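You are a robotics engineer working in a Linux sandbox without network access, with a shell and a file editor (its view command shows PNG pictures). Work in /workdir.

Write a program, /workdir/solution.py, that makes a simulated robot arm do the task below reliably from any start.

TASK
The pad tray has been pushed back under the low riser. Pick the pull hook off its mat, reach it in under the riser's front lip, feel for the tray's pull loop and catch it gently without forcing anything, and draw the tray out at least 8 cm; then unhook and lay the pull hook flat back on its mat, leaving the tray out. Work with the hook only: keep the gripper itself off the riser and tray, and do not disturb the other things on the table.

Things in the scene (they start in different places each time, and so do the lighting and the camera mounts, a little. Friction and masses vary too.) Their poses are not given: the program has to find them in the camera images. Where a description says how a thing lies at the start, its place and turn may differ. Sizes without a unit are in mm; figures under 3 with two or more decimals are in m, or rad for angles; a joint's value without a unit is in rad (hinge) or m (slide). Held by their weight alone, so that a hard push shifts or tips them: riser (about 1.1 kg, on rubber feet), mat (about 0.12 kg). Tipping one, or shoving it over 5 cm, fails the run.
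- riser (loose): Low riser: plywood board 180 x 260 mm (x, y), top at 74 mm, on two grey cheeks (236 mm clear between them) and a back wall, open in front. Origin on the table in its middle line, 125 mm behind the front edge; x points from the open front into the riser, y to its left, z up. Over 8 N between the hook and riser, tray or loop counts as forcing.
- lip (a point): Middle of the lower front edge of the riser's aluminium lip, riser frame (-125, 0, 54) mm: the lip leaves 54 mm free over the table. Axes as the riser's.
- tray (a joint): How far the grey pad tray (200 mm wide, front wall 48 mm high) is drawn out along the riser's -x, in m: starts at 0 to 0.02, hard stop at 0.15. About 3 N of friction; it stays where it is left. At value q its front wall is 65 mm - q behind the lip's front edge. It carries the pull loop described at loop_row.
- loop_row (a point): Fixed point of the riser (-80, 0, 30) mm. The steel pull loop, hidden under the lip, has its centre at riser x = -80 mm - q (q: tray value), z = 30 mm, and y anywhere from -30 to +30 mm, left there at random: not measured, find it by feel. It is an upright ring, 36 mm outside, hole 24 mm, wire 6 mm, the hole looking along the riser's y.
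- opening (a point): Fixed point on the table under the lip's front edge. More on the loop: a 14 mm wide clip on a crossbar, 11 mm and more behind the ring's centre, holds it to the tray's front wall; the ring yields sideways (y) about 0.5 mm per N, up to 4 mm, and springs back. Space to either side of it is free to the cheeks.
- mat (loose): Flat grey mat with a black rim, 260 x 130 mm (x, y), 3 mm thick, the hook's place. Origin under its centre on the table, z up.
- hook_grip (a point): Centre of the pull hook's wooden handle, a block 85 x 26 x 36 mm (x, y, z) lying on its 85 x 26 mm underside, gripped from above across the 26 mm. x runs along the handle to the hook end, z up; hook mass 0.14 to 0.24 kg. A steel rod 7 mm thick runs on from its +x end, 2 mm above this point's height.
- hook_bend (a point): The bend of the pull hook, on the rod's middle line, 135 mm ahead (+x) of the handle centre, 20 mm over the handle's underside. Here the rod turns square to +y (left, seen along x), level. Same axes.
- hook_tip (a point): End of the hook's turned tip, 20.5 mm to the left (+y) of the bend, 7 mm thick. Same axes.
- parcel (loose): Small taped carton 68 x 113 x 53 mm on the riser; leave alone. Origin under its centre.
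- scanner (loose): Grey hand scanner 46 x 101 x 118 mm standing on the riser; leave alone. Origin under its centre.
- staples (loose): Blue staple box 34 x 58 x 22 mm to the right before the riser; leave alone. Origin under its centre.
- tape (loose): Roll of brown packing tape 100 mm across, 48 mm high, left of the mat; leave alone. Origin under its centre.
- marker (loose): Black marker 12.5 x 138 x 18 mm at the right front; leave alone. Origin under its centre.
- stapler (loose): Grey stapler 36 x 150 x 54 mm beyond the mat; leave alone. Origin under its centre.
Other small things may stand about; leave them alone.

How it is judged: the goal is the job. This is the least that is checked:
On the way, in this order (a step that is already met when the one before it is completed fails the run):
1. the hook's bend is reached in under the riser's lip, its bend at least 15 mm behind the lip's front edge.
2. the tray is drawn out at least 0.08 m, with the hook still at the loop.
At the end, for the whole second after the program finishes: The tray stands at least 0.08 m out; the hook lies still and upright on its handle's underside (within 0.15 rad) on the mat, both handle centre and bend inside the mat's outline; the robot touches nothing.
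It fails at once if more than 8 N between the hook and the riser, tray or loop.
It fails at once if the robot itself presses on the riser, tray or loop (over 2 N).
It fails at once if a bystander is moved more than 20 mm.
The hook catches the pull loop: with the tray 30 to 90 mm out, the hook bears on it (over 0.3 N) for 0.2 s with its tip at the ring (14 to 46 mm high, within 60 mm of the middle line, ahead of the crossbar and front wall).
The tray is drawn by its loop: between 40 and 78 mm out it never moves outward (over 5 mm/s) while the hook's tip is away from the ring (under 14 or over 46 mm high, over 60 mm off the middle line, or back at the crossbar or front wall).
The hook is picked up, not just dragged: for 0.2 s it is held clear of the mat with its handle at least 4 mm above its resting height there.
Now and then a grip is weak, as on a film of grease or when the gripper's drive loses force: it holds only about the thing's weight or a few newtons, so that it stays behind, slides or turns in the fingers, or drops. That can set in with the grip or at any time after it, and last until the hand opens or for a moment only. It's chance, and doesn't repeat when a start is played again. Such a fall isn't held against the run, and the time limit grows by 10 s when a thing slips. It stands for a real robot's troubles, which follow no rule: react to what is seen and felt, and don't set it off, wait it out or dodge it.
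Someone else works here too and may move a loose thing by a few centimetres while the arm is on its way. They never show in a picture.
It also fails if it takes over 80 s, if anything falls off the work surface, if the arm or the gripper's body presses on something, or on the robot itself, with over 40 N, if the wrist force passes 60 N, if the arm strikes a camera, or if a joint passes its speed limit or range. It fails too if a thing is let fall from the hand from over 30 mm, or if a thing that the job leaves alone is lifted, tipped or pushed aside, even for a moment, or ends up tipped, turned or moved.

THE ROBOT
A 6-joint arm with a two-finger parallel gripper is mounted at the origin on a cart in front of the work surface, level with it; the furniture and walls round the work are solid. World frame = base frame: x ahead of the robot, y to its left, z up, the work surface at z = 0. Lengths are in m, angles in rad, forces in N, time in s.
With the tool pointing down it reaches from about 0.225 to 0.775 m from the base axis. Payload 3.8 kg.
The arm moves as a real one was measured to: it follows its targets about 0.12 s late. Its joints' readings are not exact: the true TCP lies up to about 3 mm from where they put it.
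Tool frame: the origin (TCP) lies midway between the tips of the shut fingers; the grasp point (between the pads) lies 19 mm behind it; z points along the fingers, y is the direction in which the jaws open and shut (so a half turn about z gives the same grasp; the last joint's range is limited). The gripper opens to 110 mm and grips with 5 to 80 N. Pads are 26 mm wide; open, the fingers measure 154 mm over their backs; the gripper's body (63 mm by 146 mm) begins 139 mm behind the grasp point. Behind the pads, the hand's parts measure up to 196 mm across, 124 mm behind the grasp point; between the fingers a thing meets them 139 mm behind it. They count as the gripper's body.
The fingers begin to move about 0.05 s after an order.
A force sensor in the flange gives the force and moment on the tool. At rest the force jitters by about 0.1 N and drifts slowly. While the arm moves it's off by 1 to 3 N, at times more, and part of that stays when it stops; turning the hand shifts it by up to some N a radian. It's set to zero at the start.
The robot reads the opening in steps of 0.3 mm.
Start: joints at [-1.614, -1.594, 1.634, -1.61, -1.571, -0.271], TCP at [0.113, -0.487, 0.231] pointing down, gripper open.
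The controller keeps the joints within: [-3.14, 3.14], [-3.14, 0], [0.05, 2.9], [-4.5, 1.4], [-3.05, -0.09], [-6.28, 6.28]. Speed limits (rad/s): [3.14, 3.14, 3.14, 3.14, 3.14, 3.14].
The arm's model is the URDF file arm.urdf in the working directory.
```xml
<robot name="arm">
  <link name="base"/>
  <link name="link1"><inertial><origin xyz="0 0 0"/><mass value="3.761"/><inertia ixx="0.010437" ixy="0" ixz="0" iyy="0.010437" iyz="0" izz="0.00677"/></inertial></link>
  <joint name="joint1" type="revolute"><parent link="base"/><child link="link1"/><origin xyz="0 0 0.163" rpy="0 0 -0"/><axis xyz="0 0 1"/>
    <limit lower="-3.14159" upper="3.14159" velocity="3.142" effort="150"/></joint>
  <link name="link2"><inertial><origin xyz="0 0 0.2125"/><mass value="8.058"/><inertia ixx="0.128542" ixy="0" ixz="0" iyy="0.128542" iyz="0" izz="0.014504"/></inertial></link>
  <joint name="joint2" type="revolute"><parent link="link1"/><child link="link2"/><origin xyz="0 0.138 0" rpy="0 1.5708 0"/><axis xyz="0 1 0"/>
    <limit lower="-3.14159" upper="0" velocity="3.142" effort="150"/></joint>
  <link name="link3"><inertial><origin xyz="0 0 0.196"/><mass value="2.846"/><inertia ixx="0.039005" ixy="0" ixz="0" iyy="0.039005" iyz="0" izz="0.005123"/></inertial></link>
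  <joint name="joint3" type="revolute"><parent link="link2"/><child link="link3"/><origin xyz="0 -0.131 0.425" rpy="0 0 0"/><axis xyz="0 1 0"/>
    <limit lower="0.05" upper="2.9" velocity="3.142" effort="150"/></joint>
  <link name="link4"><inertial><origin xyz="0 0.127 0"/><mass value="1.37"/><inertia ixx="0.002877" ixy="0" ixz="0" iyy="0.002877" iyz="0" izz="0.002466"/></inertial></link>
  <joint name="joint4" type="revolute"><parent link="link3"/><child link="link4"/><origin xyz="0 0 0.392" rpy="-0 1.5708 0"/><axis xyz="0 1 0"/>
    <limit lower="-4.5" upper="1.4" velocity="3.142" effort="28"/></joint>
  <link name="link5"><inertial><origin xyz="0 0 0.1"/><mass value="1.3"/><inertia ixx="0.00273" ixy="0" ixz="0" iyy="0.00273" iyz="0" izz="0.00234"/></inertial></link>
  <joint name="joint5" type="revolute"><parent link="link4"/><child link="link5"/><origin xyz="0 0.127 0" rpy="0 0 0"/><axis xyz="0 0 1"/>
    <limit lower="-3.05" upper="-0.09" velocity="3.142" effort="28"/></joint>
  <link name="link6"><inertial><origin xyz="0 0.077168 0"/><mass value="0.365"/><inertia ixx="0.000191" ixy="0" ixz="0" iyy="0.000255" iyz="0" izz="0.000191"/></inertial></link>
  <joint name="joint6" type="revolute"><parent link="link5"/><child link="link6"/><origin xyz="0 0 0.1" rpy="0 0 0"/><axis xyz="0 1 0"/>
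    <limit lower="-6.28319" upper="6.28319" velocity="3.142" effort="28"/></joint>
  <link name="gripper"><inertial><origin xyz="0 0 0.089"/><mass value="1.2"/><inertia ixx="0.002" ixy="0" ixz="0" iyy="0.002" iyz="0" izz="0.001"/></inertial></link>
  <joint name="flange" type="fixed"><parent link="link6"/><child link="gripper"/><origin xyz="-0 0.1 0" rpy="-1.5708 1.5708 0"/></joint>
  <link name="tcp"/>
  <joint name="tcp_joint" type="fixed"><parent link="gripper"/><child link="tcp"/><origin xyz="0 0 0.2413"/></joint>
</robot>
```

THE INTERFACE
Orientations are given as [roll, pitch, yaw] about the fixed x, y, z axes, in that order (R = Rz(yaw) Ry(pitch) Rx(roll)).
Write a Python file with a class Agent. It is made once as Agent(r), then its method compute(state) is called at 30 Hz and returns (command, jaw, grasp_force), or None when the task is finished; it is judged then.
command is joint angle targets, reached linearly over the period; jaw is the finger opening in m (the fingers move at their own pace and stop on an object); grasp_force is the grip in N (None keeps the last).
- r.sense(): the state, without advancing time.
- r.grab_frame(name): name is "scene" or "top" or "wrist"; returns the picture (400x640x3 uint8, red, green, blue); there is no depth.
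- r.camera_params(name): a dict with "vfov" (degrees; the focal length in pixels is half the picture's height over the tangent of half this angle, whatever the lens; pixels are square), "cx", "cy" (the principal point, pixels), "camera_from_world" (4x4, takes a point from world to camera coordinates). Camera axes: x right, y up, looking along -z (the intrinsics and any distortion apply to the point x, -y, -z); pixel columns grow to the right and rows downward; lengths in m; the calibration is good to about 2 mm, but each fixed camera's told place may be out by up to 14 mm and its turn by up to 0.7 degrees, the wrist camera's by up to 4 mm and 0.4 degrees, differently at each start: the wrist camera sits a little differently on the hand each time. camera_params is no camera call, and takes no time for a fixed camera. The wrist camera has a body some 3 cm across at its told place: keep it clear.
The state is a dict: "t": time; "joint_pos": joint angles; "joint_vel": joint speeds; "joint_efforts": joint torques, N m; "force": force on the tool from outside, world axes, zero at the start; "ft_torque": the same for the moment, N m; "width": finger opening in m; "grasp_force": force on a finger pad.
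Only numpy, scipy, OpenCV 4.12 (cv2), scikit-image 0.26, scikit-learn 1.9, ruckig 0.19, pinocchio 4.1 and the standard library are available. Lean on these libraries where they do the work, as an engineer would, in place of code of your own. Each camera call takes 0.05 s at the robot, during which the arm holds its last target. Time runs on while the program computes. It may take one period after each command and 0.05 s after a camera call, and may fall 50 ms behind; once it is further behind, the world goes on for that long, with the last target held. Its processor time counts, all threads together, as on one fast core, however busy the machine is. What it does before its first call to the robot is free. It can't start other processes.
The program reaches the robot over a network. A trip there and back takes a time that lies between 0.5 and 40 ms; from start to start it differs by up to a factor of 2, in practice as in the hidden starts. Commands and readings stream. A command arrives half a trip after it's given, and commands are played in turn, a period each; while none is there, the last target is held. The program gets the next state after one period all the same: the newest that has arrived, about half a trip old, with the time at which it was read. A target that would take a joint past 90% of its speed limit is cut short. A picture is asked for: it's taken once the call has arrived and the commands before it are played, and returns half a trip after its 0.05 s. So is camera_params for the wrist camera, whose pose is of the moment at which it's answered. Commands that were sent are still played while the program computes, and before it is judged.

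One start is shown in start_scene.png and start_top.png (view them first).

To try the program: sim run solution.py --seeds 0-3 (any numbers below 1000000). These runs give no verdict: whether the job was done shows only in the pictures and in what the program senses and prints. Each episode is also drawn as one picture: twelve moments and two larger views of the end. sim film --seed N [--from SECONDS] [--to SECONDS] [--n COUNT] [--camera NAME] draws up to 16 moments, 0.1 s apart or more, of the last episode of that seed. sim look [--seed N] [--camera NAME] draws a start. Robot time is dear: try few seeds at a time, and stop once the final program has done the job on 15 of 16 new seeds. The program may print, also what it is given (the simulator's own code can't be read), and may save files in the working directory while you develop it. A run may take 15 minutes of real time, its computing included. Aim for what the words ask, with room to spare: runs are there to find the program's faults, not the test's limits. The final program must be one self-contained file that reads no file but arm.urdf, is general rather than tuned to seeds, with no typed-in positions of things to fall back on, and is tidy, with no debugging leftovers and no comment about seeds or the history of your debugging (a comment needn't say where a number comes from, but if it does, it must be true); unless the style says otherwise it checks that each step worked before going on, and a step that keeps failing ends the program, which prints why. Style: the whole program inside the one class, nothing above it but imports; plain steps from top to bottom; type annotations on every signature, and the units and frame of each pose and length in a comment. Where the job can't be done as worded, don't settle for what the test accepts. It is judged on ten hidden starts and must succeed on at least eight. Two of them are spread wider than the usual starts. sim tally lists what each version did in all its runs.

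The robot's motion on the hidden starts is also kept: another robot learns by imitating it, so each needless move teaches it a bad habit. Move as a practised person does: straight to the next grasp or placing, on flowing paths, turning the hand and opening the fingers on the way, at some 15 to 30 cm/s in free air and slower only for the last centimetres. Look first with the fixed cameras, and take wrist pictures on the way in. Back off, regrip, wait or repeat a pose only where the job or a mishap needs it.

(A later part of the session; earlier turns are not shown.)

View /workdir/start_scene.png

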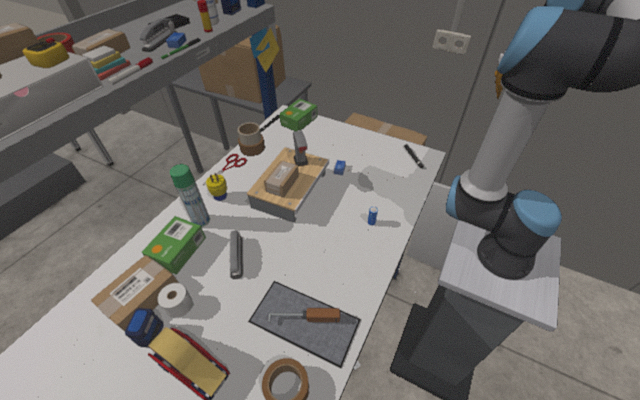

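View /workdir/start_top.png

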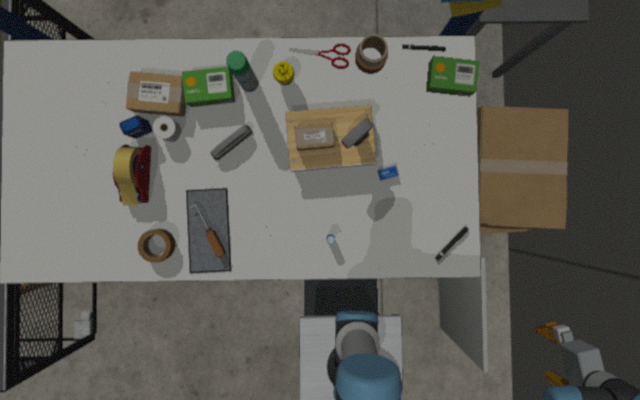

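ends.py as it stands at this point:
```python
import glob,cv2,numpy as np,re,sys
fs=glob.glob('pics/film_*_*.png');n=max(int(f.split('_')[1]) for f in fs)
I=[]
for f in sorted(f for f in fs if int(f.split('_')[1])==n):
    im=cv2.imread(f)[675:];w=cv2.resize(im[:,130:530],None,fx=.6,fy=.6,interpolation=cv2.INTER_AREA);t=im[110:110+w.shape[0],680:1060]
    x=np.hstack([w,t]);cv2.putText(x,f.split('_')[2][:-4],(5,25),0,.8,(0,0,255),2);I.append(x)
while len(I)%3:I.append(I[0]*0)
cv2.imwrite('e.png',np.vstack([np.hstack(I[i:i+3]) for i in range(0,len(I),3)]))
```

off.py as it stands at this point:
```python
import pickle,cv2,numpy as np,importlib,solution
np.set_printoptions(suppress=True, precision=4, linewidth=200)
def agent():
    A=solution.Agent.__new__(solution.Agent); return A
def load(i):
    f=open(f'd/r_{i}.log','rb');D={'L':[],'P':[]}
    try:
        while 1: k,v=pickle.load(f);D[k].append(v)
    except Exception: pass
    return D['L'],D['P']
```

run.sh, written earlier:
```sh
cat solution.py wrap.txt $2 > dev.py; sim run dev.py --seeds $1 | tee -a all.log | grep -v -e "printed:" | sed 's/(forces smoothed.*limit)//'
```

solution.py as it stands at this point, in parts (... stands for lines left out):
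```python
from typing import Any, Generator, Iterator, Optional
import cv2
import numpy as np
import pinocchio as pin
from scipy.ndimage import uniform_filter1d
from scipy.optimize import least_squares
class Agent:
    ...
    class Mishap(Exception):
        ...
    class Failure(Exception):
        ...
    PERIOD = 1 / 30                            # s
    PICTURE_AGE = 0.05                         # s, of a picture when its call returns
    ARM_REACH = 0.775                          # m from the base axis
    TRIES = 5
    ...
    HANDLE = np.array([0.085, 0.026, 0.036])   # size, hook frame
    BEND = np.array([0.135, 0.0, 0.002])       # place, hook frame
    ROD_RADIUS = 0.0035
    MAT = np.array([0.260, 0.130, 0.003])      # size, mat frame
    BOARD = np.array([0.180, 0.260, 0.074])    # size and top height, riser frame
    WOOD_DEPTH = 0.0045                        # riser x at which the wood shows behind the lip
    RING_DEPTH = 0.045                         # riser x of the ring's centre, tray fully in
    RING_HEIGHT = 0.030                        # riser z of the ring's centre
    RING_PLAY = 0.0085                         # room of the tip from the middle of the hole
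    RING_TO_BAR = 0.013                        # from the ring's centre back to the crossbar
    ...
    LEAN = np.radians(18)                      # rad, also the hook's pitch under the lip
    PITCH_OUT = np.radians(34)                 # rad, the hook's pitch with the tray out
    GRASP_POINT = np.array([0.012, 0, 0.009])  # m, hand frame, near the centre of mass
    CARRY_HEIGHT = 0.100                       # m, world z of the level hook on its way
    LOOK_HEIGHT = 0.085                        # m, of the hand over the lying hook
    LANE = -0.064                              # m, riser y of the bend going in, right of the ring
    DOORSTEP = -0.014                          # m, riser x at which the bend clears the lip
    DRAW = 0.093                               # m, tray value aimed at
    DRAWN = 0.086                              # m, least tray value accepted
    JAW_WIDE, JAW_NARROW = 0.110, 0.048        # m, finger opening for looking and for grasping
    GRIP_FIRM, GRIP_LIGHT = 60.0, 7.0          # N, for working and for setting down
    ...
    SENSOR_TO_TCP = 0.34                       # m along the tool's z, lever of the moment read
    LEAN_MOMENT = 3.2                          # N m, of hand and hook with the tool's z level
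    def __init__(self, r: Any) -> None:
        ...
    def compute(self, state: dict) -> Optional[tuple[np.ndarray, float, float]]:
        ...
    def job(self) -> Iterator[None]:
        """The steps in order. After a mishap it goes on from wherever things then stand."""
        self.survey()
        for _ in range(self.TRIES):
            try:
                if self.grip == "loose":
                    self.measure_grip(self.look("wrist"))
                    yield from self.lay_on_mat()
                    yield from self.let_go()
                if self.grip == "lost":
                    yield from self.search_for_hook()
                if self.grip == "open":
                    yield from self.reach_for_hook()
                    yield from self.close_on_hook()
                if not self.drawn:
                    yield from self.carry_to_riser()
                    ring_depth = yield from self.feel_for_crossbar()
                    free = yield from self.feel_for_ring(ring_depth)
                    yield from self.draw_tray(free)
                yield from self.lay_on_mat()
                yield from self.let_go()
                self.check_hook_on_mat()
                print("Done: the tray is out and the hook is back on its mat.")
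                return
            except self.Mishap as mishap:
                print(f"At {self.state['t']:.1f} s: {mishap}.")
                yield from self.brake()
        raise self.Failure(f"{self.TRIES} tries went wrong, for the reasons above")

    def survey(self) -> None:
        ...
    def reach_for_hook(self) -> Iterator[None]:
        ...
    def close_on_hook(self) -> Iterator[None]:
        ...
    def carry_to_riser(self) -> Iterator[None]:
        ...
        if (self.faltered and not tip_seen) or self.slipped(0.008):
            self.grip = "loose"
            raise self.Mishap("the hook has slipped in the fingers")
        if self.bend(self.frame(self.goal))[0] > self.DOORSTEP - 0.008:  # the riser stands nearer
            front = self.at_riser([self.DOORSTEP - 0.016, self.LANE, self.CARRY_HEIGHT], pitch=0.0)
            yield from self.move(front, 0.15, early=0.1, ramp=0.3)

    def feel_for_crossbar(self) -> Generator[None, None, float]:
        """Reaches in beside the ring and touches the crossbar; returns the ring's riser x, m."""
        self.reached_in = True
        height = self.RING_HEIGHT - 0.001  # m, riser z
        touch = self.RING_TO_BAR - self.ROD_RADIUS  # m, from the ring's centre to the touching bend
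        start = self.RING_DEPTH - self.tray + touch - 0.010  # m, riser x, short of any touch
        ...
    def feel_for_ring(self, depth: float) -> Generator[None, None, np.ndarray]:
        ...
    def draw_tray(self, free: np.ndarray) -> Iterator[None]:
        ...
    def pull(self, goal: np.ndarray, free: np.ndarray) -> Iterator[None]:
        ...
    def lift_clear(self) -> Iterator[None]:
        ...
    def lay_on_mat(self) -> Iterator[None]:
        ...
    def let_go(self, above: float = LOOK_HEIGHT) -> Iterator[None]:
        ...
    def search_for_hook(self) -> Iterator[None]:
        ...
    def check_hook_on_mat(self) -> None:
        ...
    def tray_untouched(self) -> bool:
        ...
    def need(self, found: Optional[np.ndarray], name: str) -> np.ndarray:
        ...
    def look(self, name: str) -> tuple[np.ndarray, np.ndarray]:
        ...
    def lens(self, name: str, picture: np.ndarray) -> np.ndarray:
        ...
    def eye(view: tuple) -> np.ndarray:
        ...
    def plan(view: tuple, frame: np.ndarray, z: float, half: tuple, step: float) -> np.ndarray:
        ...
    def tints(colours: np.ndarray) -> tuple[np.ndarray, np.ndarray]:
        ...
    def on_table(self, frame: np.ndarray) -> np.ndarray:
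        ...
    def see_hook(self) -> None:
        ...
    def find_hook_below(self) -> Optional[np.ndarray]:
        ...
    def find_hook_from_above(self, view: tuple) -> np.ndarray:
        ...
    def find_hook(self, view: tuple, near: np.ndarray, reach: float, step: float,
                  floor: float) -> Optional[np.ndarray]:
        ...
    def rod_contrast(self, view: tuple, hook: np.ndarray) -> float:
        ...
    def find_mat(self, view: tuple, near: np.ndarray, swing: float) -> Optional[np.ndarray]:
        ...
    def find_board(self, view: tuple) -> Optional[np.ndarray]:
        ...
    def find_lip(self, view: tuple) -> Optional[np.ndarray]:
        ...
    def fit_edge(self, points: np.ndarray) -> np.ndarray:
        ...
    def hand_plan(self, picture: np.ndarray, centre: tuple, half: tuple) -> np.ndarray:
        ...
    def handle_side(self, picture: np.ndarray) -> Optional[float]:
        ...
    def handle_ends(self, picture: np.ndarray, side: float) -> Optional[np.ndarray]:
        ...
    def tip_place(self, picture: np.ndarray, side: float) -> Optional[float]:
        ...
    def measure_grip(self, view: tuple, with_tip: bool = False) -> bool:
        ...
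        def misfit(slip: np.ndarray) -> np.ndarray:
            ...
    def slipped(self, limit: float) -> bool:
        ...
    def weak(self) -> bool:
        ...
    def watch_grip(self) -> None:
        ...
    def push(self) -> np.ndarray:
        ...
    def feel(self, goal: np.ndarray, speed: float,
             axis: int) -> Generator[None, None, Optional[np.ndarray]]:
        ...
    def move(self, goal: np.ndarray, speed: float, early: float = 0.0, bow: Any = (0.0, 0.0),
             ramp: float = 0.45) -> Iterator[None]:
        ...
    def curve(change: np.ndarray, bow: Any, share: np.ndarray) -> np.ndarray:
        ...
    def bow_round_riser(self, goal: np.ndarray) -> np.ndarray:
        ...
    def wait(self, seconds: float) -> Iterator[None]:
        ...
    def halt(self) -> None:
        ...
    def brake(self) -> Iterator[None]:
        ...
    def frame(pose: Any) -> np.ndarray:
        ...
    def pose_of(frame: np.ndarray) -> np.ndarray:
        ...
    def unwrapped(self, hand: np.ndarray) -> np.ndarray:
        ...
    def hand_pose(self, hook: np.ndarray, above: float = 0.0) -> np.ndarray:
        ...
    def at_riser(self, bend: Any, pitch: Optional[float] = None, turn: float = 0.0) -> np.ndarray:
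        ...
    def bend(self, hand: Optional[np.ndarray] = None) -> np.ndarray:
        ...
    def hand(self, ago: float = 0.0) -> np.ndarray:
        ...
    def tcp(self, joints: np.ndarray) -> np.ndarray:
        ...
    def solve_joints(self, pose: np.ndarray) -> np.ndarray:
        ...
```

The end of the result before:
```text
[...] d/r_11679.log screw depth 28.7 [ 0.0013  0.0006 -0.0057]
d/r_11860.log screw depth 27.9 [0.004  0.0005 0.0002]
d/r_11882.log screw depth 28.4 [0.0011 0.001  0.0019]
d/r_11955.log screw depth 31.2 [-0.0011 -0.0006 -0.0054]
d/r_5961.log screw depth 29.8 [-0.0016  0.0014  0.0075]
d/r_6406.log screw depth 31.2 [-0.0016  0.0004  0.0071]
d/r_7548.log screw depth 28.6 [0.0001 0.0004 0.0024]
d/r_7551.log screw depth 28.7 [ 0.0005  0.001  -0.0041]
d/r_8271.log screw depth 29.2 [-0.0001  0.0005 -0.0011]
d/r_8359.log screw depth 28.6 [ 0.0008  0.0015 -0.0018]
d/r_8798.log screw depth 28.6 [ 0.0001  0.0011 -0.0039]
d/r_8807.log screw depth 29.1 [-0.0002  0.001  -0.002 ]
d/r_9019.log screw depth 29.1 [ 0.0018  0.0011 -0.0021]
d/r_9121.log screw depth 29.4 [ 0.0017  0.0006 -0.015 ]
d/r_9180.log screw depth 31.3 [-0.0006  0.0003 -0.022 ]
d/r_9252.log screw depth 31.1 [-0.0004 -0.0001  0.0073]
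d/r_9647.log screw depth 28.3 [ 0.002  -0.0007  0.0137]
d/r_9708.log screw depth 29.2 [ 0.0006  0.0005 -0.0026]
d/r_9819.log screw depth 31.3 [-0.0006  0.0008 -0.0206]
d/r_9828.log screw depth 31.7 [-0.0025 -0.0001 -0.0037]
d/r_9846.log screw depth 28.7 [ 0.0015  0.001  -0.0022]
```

```bash
cd /workdir; md5sum solution.py; sim run solution.py --seeds 64,185 --film | grep -v "drawn, pic"; python ends.py; cp e.png e0.png
bash run.sh 7000-7015 > final.txt; grep -v -e "drawn, pic" -e " lip \[" -e " id " -e "feel 1" final.txt; python ends.py
python - <<'E'
from off import *
import re
A=agent();D=[]
for seed,i in re.findall(r'seed (\d+): .*?id (\d+)',open('final.txt').read(),re.S):
    L,P=load(i);p=[p for p in P if p['who']=='draw_tray'][-1];b=[p for p in P if p['who']=='feel_for_crossbar'][-1]
    r,y=A.tints(A.plan(b['view'],p['riser']@A.frame([.03,-.112,0,0,0]),.074,(.016,.012),.0005));print(seed,'%.1f'%(np.nonzero((r+y)<np.median(r+y)/2)[1].mean()*.5+14),end='; ')
    grid=np.array([[0,-.0004,0],[-.0004,0,.06],[0,0,.03],[0,0,1]])
    im=cv2.warpPerspective(p['view'][0][...,::-1],p['view'][1]@p['riser']@grid,(300,200),flags=cv2.INTER_CUBIC|cv2.WARP_INVERSE_MAP)
    im[55,::2]=(0,0,255);im[87,::2]=(0,255,0);D.append(im)
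e=cv2.imread('e0.png');x=np.vstack([np.hstack(D[k:k+4]) for k in range(0,16,4)]);cv2.imwrite('b.png',np.vstack([e[:,:1240],np.pad(x,((0,0),(0,40),(0,0)))]))
E
```

View /workdir/e.png

View /workdir/b.png

```text
3c6b9d2a0cbf73e0e681c82620a0b95e  solution.py
seed 64: ran (21.85 s, 0.05 s of it while the program computed)
  peaks (forces smoothed over 0.04 s; joint_speed as a share of its limit): {'wrist_N': 12.85, 'joint_speed': 0.4}
  printed:
    At 5.0 s: the grip is weak, closing afresh.
    Done: the tray is out and the hook is back on its mat.
seed 185: ran (21.25 s)
  peaks (forces smoothed over 0.04 s; joint_speed as a share of its limit): {'wrist_N': 4.89, 'joint_speed': 0.38}
  printed:
    Done: the tray is out and the hook is back on its mat.
2 run
seed 7000: ran (21.73 s, 0.05 s of it while the program computed)
  peaks : {'wrist_N': 13.42, 'joint_speed': 0.44}
      10.32 feel 0 True [ 0.0392 -0.0642  0.0287]
    Done: the tray is out and the hook is back on its mat.
      20.42 peak push {'feel_for_crossbar': 0.9, 'feel_for_ring': 2.7, 'draw_tray': 3.8, 'lift_clear': 3.5, 'lay_on_mat': 0.6} tray<= 0.0992
seed 7001: ran (25.47 s, 0.05 s of it while the program computed)
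  peaks : {'wrist_N': 13.66, 'joint_speed': 0.35}
      11.58 feel 0 True [ 0.0434 -0.0638  0.0287]
    Done: the tray is out and the hook is back on its mat.
      24.15 peak push {'feel_for_crossbar': 1.1, 'feel_for_ring': 2.5, 'draw_tray': 4.0, 'lift_clear': 3.6, 'lay_on_mat': 0.6} tray<= 0.0993
seed 7002: ran (22.0 s, 0.05 s of it while the program computed)
  peaks : {'wrist_N': 12.44, 'joint_speed': 0.39}
      3.76 hook moved [ 0.0172 -0.0001  0.0379]
      10.82 feel 0 True [ 0.0402 -0.0638  0.0288]
    Done: the tray is out and the hook is back on its mat.
      20.68 peak push {'feel_for_crossbar': 0.7, 'feel_for_ring': 2.8, 'draw_tray': 3.5, 'lift_clear': 3.2, 'lay_on_mat': 0.4} tray<= 0.0992
seed 7003: ran (25.99 s, 0.05 s of it while the program computed)
  peaks : {'wrist_N': 13.19, 'joint_speed': 0.47}
    At 5.6 s: the grip is weak, closing afresh.
      12.49 feel 0 False [ 0.0497 -0.064   0.0288]
    Done: the tray is out and the hook is back on its mat.
      24.68 peak push {'feel_for_crossbar': 0.9, 'feel_for_ring': 0.7, 'draw_tray': 3.5, 'lift_clear': 3.3, 'lay_on_mat': 0.5} tray<= 0.0994
seed 7004: ran (21.92 s, 0.05 s of it while the program computed)
  peaks : {'wrist_N': 11.9, 'joint_speed': 0.46}
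      10.28 feel 0 True [ 0.0421 -0.0641  0.0288]
    Done: the tray is out and the hook is back on its mat.
      20.60 peak push {'feel_for_crossbar': 0.7, 'feel_for_ring': 3.0, 'draw_tray': 4.3, 'lift_clear': 3.3, 'lay_on_mat': 0.4} tray<= 0.0991
seed 7005: ran (24.33 s, 0.05 s of it while the program computed)
  peaks : {'wrist_N': 13.3, 'joint_speed': 0.82}
      12.28 feel 0 True [ 0.0473 -0.064   0.0288]
    Done: the tray is out and the hook is back on its mat.
      23.02 peak push {'feel_for_crossbar': 0.9, 'feel_for_ring': 2.9, 'draw_tray': 4.3, 'lift_clear': 3.3, 'lay_on_mat': 0.5} tray<= 0.0993
seed 7006: ran (21.51 s, 0.05 s of it while the program computed)
  peaks : {'wrist_N': 11.87, 'joint_speed': 0.41}
      10.00 feel 0 True [ 0.039  -0.0644  0.0288]
    Done: the tray is out and the hook is back on its mat.
      20.20 peak push {'feel_for_crossbar': 0.9, 'feel_for_ring': 2.4, 'draw_tray': 3.7, 'lift_clear': 3.4, 'lay_on_mat': 0.5} tray<= 0.0993
seed 7007: ran (23.72 s)
  peaks : {'wrist_N': 12.74, 'joint_speed': 0.41}
      11.53 feel 0 False [ 0.0498 -0.0639  0.0289]
      20.00 mat moved [-0.0117 -0.0066  0.      0.0524 -0.    ]
    Done: the tray is out and the hook is back on its mat.
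      22.41 peak push {'feel_for_crossbar': 0.7, 'feel_for_ring': 0.4, 'draw_tray': 3.6, 'lift_clear': 3.1, 'lay_on_mat': 0.3} tray<= 0.0995
seed 7008: ran (22.62 s)
  peaks : {'wrist_N': 12.49, 'joint_speed': 0.67}
      10.98 feel 0 True [ 0.0394 -0.0639  0.0288]
      18.92 mat moved [-0.012 -0.009  0.     0.    -0.   ]
    Done: the tray is out and the hook is back on its mat.
      21.31 peak push {'feel_for_crossbar': 0.9, 'feel_for_ring': 2.2, 'draw_tray': 3.9, 'lift_clear': 3.4, 'lay_on_mat': 0.5} tray<= 0.0993
seed 7009: ran (25.11 s, 0.05 s of it while the program computed)
  peaks : {'wrist_N': 13.23, 'joint_speed': 0.79}
      3.69 hook moved [-0.0196  0.0016  0.0198]
      11.22 feel 0 True [ 0.044  -0.0639  0.0288]
    Done: the tray is out and the hook is back on its mat.
      23.80 peak push {'feel_for_crossbar': 1.0, 'feel_for_ring': 2.7, 'draw_tray': 4.0, 'lift_clear': 3.5, 'lay_on_mat': 0.6} tray<= 0.0993
seed 7010: ran (22.81 s, 0.05 s of it while the program computed)
  peaks : {'wrist_N': 13.77, 'joint_speed': 0.42}
      11.52 feel 0 False [ 0.0497 -0.064   0.0288]
    Done: the tray is out and the hook is back on its mat.
      21.49 peak push {'feel_for_crossbar': 0.8, 'feel_for_ring': 0.5, 'draw_tray': 4.6, 'lift_clear': 3.3, 'lay_on_mat': 0.4} tray<= 0.0992
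seed 7011: ran (22.9 s, 0.05 s of it while the program computed)
  peaks : {'wrist_N': 12.6, 'joint_speed': 0.43}
      10.24 feel 0 True [ 0.0436 -0.0641  0.0288]
    Done: the tray is out and the hook is back on its mat.
      21.59 peak push {'feel_for_crossbar': 1.0, 'feel_for_ring': 2.3, 'draw_tray': 3.7, 'lift_clear': 3.4, 'lay_on_mat': 0.6} tray<= 0.0994
seed 7012: ran (23.12 s)
  peaks : {'wrist_N': 13.24, 'joint_speed': 0.39}
      10.21 feel 0 True [ 0.0323 -0.065   0.0287]
    Done: the tray is out and the hook is back on its mat.
      21.82 peak push {'feel_for_crossbar': 1.2, 'feel_for_ring': 2.3, 'draw_tray': 4.0, 'lift_clear': 3.7, 'lay_on_mat': 0.7} tray<= 0.1018
seed 7013: ran (21.83 s, 0.06 s of it while the program computed)
  peaks : {'wrist_N': 12.32, 'joint_speed': 0.45}
      10.66 feel 0 True [ 0.0369 -0.0642  0.0287]
    Done: the tray is out and the hook is back on its mat.
      20.52 peak push {'feel_for_crossbar': 0.8, 'feel_for_ring': 2.8, 'draw_tray': 3.4, 'lift_clear': 3.2, 'lay_on_mat': 0.4} tray<= 0.0992
seed 7014: ran (24.59 s, 0.05 s of it while the program computed)
  peaks : {'wrist_N': 11.58, 'joint_speed': 0.45}
      9.18 WEAK 26 ['feel_for_crossbar']
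      9.25 unweak 60 ['feel_for_crossbar']
      11.62 feel 0 True [ 0.0465 -0.0641  0.0287]
      16.79 grip pull [ 0.0019  0.     -0.0047  0.     -0.0309] tip False
      17.23 grip pull [ 0.0019  0.     -0.0054  0.     -0.0354] tip False
      17.62 grip pull [ 0.0019  0.     -0.0055  0.     -0.0361] tip False
      18.03 grip pull [ 0.0019  0.     -0.0055  0.     -0.0362] tip False
      18.50 grip draw_tray [ 0.0017  0.     -0.0045  0.     -0.03  ] tip False
      20.94 grip lay_on_mat [ 0.0017  0.     -0.0044  0.     -0.0291] tip False
    Done: the tray is out and the hook is back on its mat.
      23.28 peak push {'feel_for_crossbar': 1.0, 'feel_for_ring': 2.1, 'draw_tray': 4.2, 'lift_clear': 3.5, 'lay_on_mat': 0.6} tray<= 0.0983
seed 7015: ran (24.22 s, 0.05 s of it while the program computed)
  peaks : {'wrist_N': 12.54, 'joint_speed': 0.41}
      9.85 lip None
      11.72 feel 0 True [ 0.0479 -0.064   0.0288]
    Done: the tray is out and the hook is back on its mat.
      22.91 peak push {'feel_for_crossbar': 0.8, 'feel_for_ring': 2.2, 'draw_tray': 3.9, 'lift_clear': 3.2, 'lay_on_mat': 0.4} tray<= 0.0994
16 run
7000 28.3; 7001 31.4; 7002 28.1; 7003 29.8; 7004 31.9; 7005 31.8; 7006 29.7; 7007 28.7; 7008 28.2; 7009 28.7; 7010 31.4; 7011 31.7; 7012 29.0; 7013 31.3; 7014 31.4; 7015 28.7;
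```

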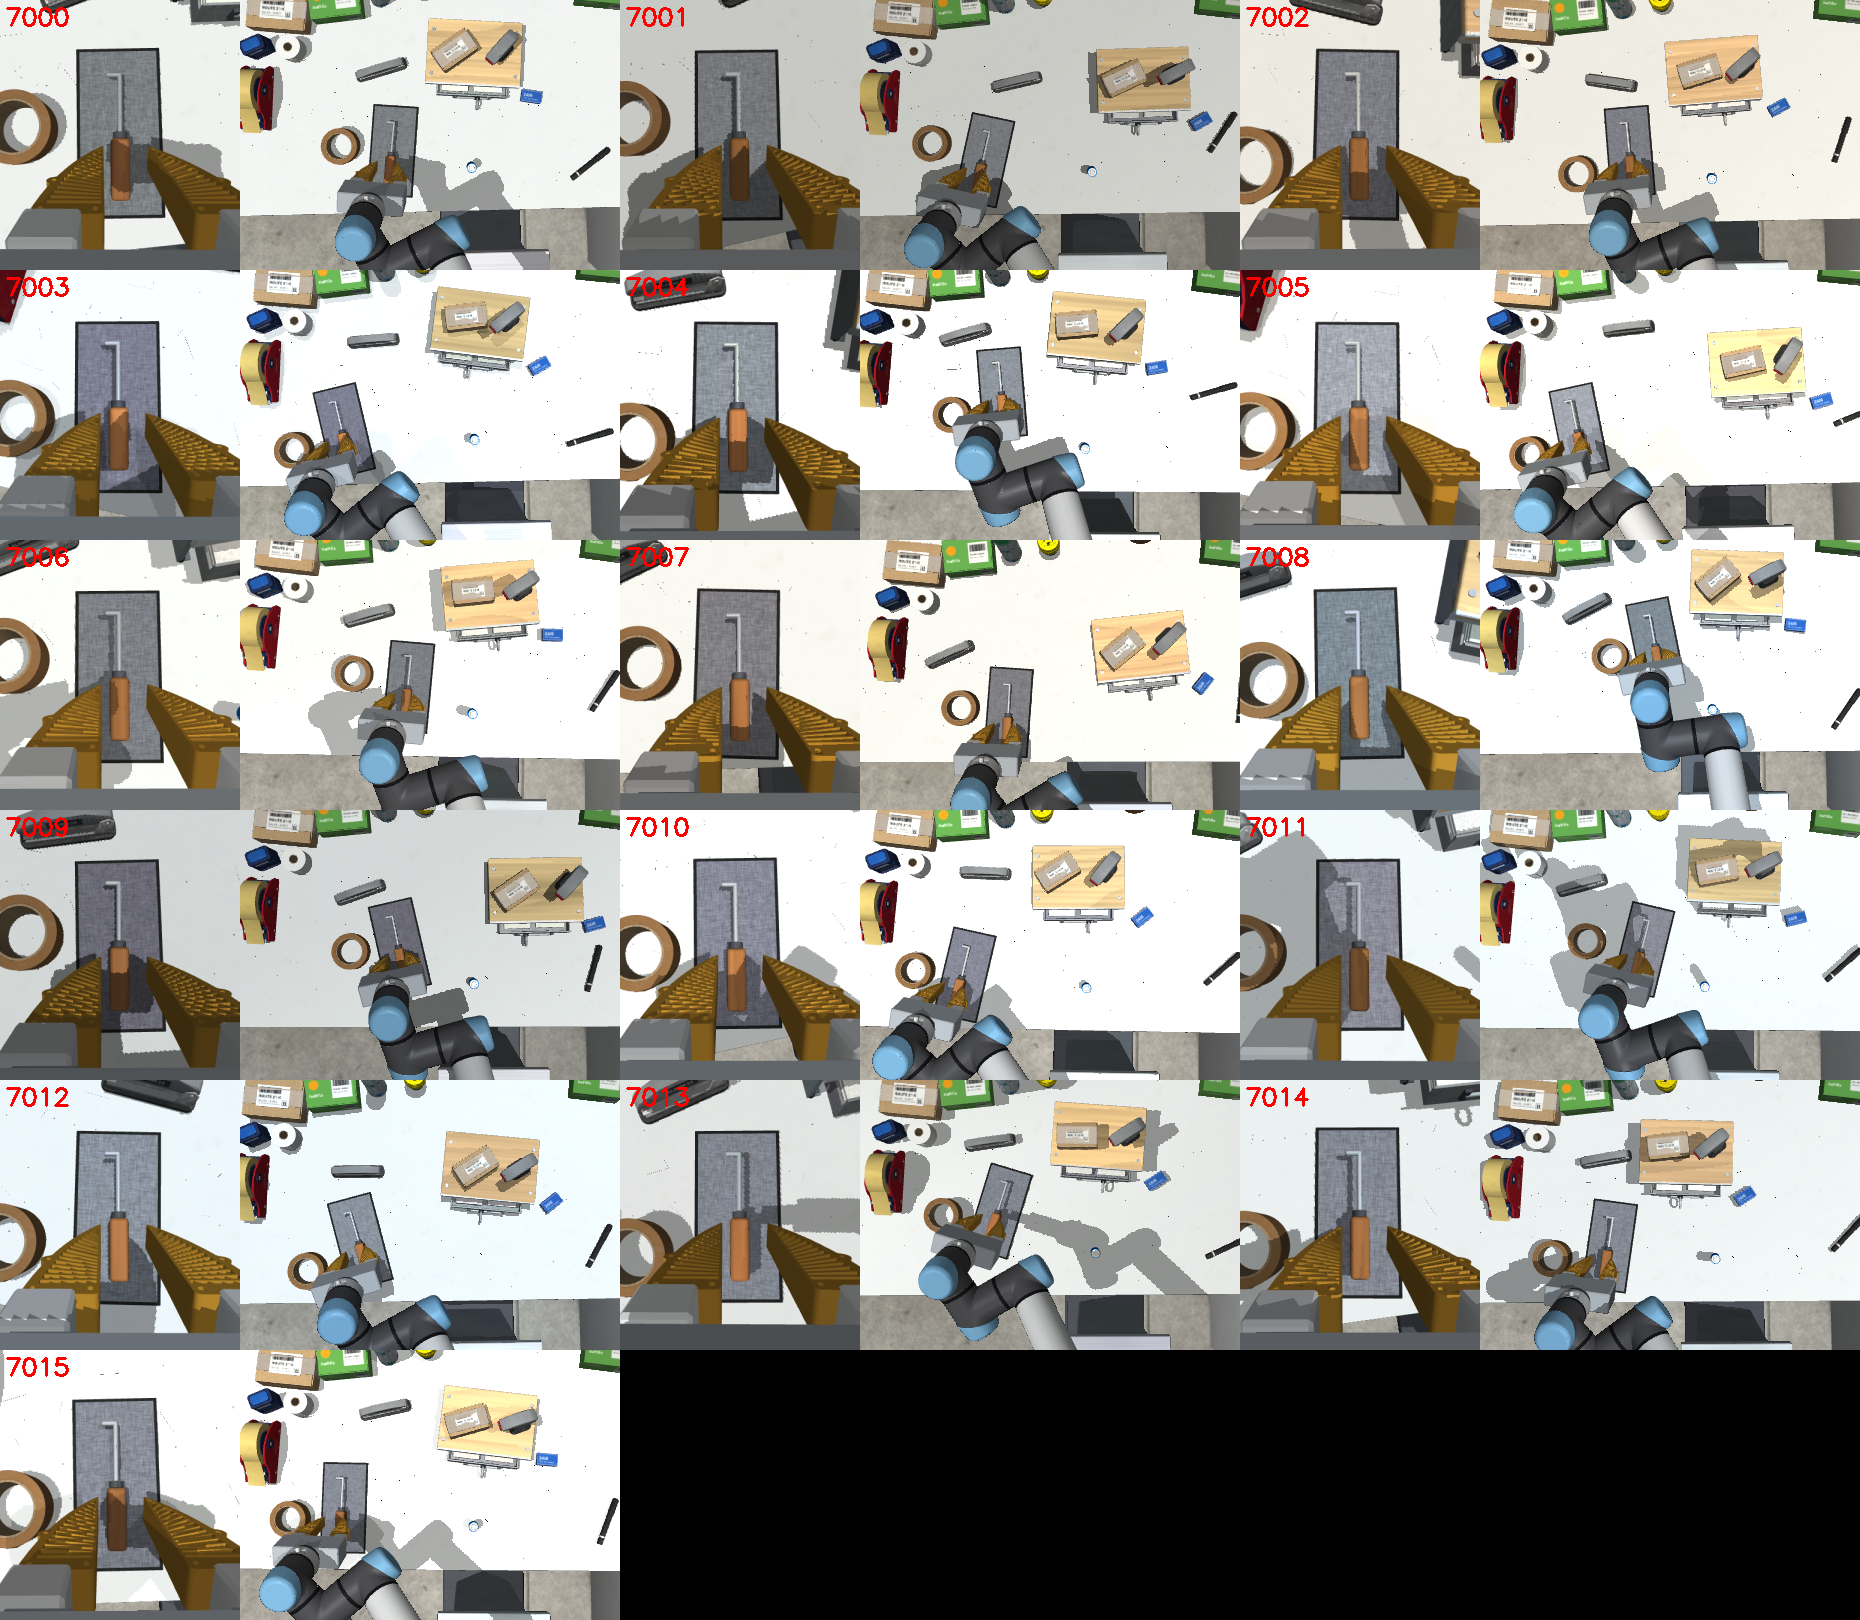

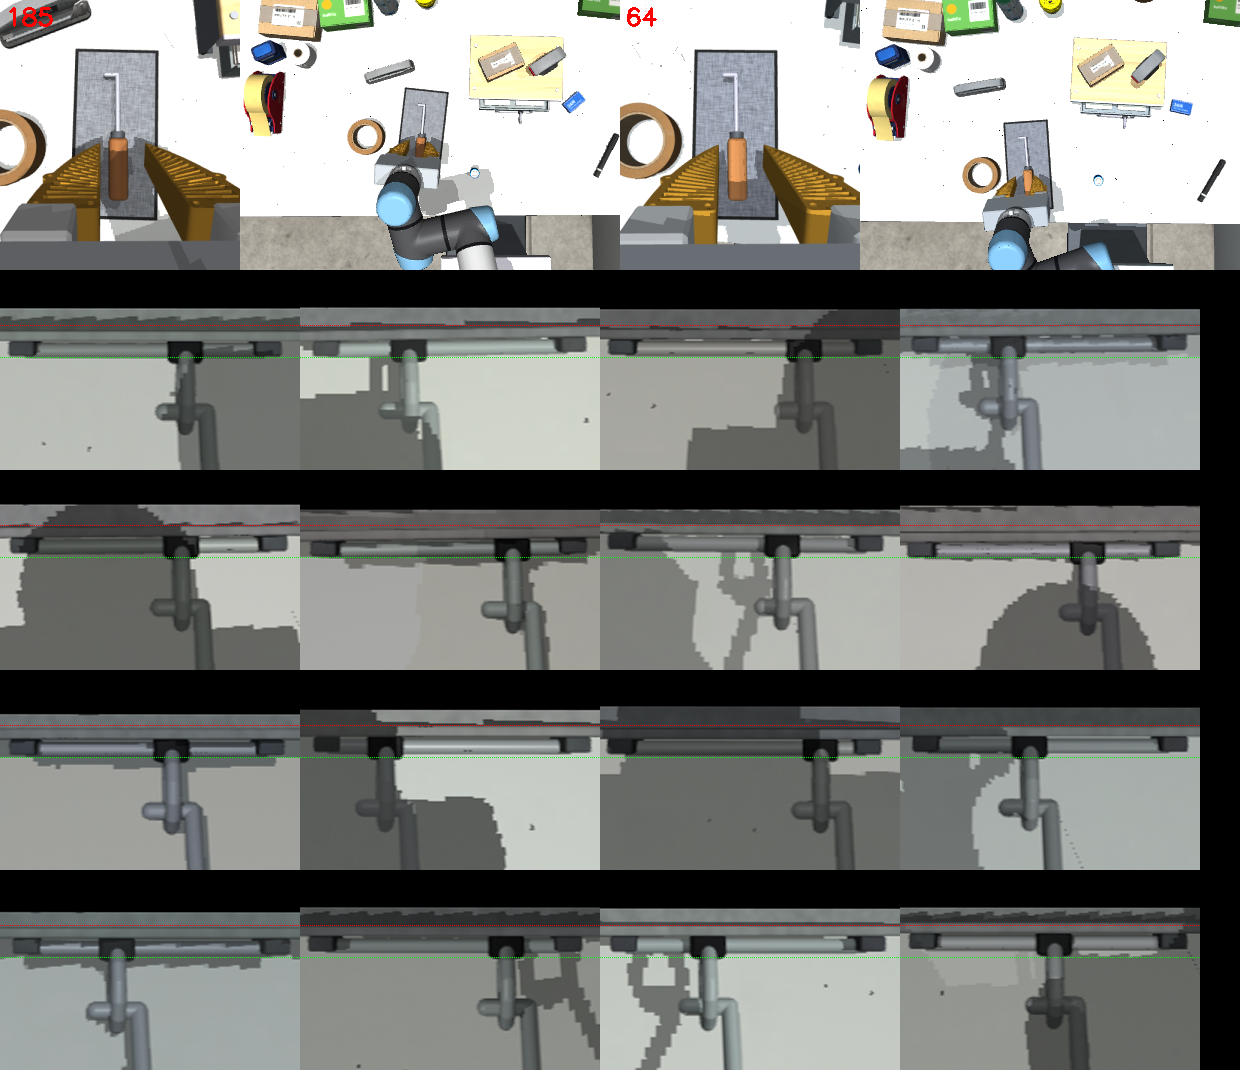

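```bash
cd /workdir; for s in $(seq 7000 7015); do sim film --seed $s --n 2 --camera top >/dev/null; done; python - <<'E'
import cv2,glob,numpy as np
I=[]
for f in sorted(glob.glob('pics/part_*_70??.png'),key=lambda f:f[-8:]):
    im=cv2.imread(f);I.append(np.clip(cv2.absdiff(im[40:340,60:480],im[40:340,660:1080])*2.,0,255).astype('u1'))
cv2.imwrite('b.png',np.vstack([np.hstack(I[k:k+4]) for k in range(0,16,4)]))
E
md5sum solution.py; grep -n -i -e seed -e debug -e "note(" -e "open(" solution.py; wc -l solution.py; sed -n 1,64p solution.py; sim tally | tail -12
```

View /workdir/b.png

```text
3c6b9d2a0cbf73e0e681c82620a0b95e  solution.py
828 solution.py
from typing import Any, Generator, Iterator, Optional

import cv2
import numpy as np
import pinocchio as pin
from scipy.ndimage import uniform_filter1d
from scipy.optimize import least_squares


class Agent:
    """Draws the pad tray out from under the riser with the pull hook, and puts the hook back.

    Units are m, rad, N and s throughout. A pose is [x, y, z, yaw, pitch] (pitch positive nose
    down); a frame is the same thing as a 4x4 matrix. Both are in the world frame unless a comment
    says otherwise. The other frames:
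      hook  - at the handle's centre, x towards the bend, z up;
      hand  - fixed to the gripper, where the hook frame is when the hook is held as intended;
      riser - on the table under the middle of the lip's front edge, x inward ("depth"), y left;
      mat   - under the mat's centre, x along its length.
    A view is a picture with its 3x4 projection from the world frame to pixels.
    Steps that take time are generators: each `yield` lets one control period pass.
    """

    class Mishap(Exception):
        """A step went wrong in a way that another try may mend."""

    class Failure(Exception):
        """The job cannot go on."""

    PERIOD = 1 / 30                            # s
    PICTURE_AGE = 0.05                         # s, of a picture when its call returns
    ARM_REACH = 0.775                          # m from the base axis
    TRIES = 5

    # The things, m.
    HANDLE = np.array([0.085, 0.026, 0.036])   # size, hook frame
    BEND = np.array([0.135, 0.0, 0.002])       # place, hook frame
    ROD_RADIUS = 0.0035
    MAT = np.array([0.260, 0.130, 0.003])      # size, mat frame
    BOARD = np.array([0.180, 0.260, 0.074])    # size and top height, riser frame
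    WOOD_DEPTH = 0.0045                        # riser x at which the wood shows behind the lip
    RING_DEPTH = 0.045                         # riser x of the ring's centre, tray fully in
    RING_HEIGHT = 0.030                        # riser z of the ring's centre
    RING_PLAY = 0.0085                         # room of the tip from the middle of the hole
    RING_TO_BAR = 0.013                        # from the ring's centre back to the crossbar

    # The way of working. The hook works nose down, its handle high over small things on the
    # table. The hand leans back on the handle, so it stands upright and sees the lip meanwhile.
    LEAN = np.radians(18)                      # rad, also the hook's pitch under the lip
    PITCH_OUT = np.radians(34)                 # rad, the hook's pitch with the tray out
    GRASP_POINT = np.array([0.012, 0, 0.009])  # m, hand frame, near the centre of mass
    CARRY_HEIGHT = 0.100                       # m, world z of the level hook on its way
    LOOK_HEIGHT = 0.085                        # m, of the hand over the lying hook
    LANE = -0.064                              # m, riser y of the bend going in, right of the ring
    DOORSTEP = -0.014                          # m, riser x at which the bend clears the lip
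    DRAW = 0.093                               # m, tray value aimed at
    DRAWN = 0.086                              # m, least tray value accepted
    JAW_WIDE, JAW_NARROW = 0.110, 0.048        # m, finger opening for looking and for grasping
    GRIP_FIRM, GRIP_LIGHT = 60.0, 7.0          # N, for working and for setting down

    # The force sensor, as measured on this arm.
    SENSOR_TO_TCP = 0.34                       # m along the tool's z, lever of the moment read
    LEAN_MOMENT = 3.2                          # N m, of hand and hook with the tool's z level

version 2, probe1.py: 3 runs, on seeds 4,20,42; peak wrist force 3 N, highest fall 0 mm, largest shift of a thing to be left alone 0 mm
version 3, dev.py: 3 runs, on seeds 4,20,26; peak wrist force 5 N, highest fall 0 mm, largest shift of a thing to be left alone 0 mm
version 4, dev.py: 12 runs, on seeds 0-11; peak wrist force 61 N, highest fall 0 mm, largest shift of a thing to be left alone 0 mm
version 5, dev.py: 4 runs, on seeds 10,20,23,25; peak wrist force 20 N, highest fall 0 mm, largest shift of a thing to be left alone 0 mm
version 6, dev.py: 9 runs, on seeds 10,14,26,33,36-37,41,44,46; peak wrist force 13 N, highest fall 0 mm, largest shift of a thing to be left alone 0 mm
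version 7, dev.py: 8 runs, on seeds 1-2,10,14,26,33,37,44; peak wrist force 20 N, highest fall 54 mm, largest shift of a thing to be left alone 6 mm
version 8, dev.py: 4 runs, on seeds 5,8,14,26; peak wrist force 14 N, highest fall 40 mm, largest shift of a thing to be left alone 0 mm
version 9, dev.py: 2 runs, on seeds 5,8; peak wrist force 14 N, highest fall 0 mm, largest shift of a thing to be left alone 0 mm
version 10, dev.py: 16 runs, on seeds 5000-5015; peak wrist force 14 N, highest fall 0 mm, largest shift of a thing to be left alone 0 mm
version 11, dev.py: 3 runs, on seeds 64,150,185; peak wrist force 14 N, highest fall 0 mm, largest shift of a thing to be left alone 0 mm
version 12, solution.py as it stands: 2 runs, on seeds 64,185; peak wrist force 13 N, highest fall 0 mm, largest shift of a thing to be left alone 0 mm
version 13, dev.py: 16 runs, on seeds 7000-7015; peak wrist force 14 N, highest fall 0 mm, largest shift of a thing to be left alone 0 mm
```

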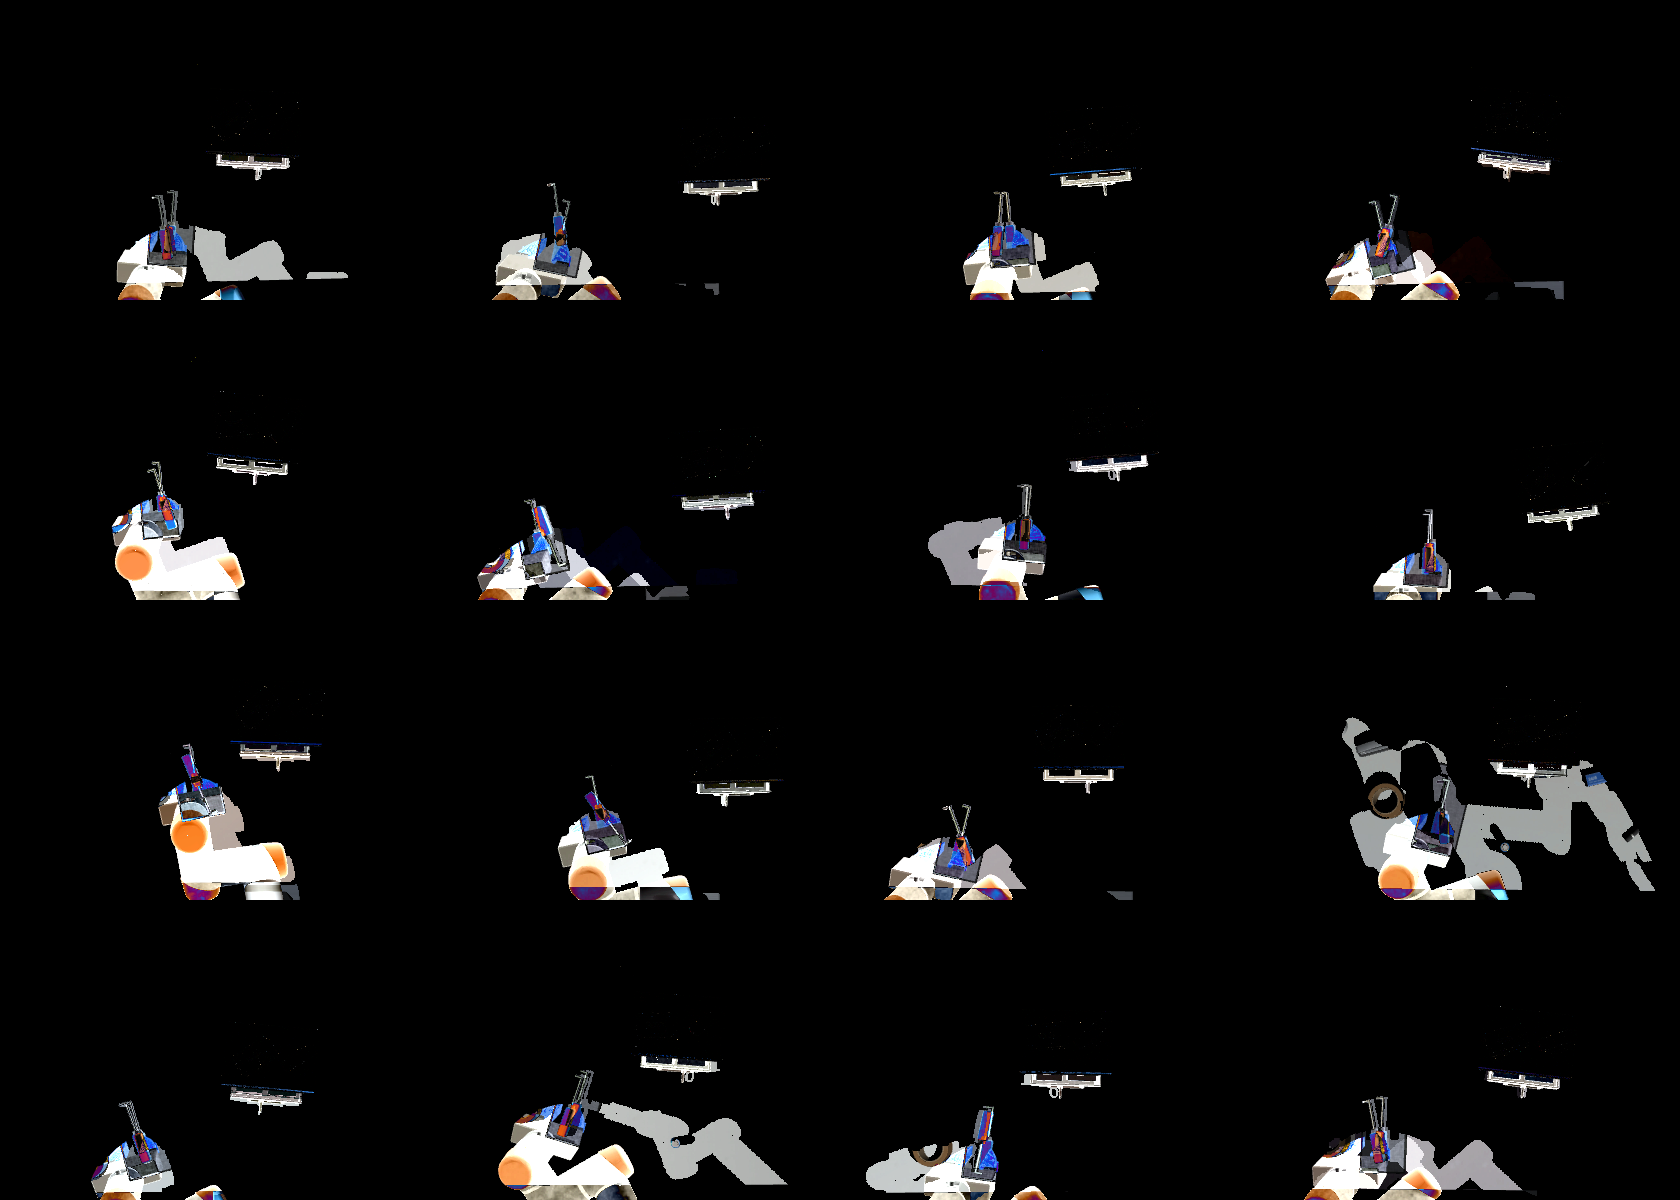

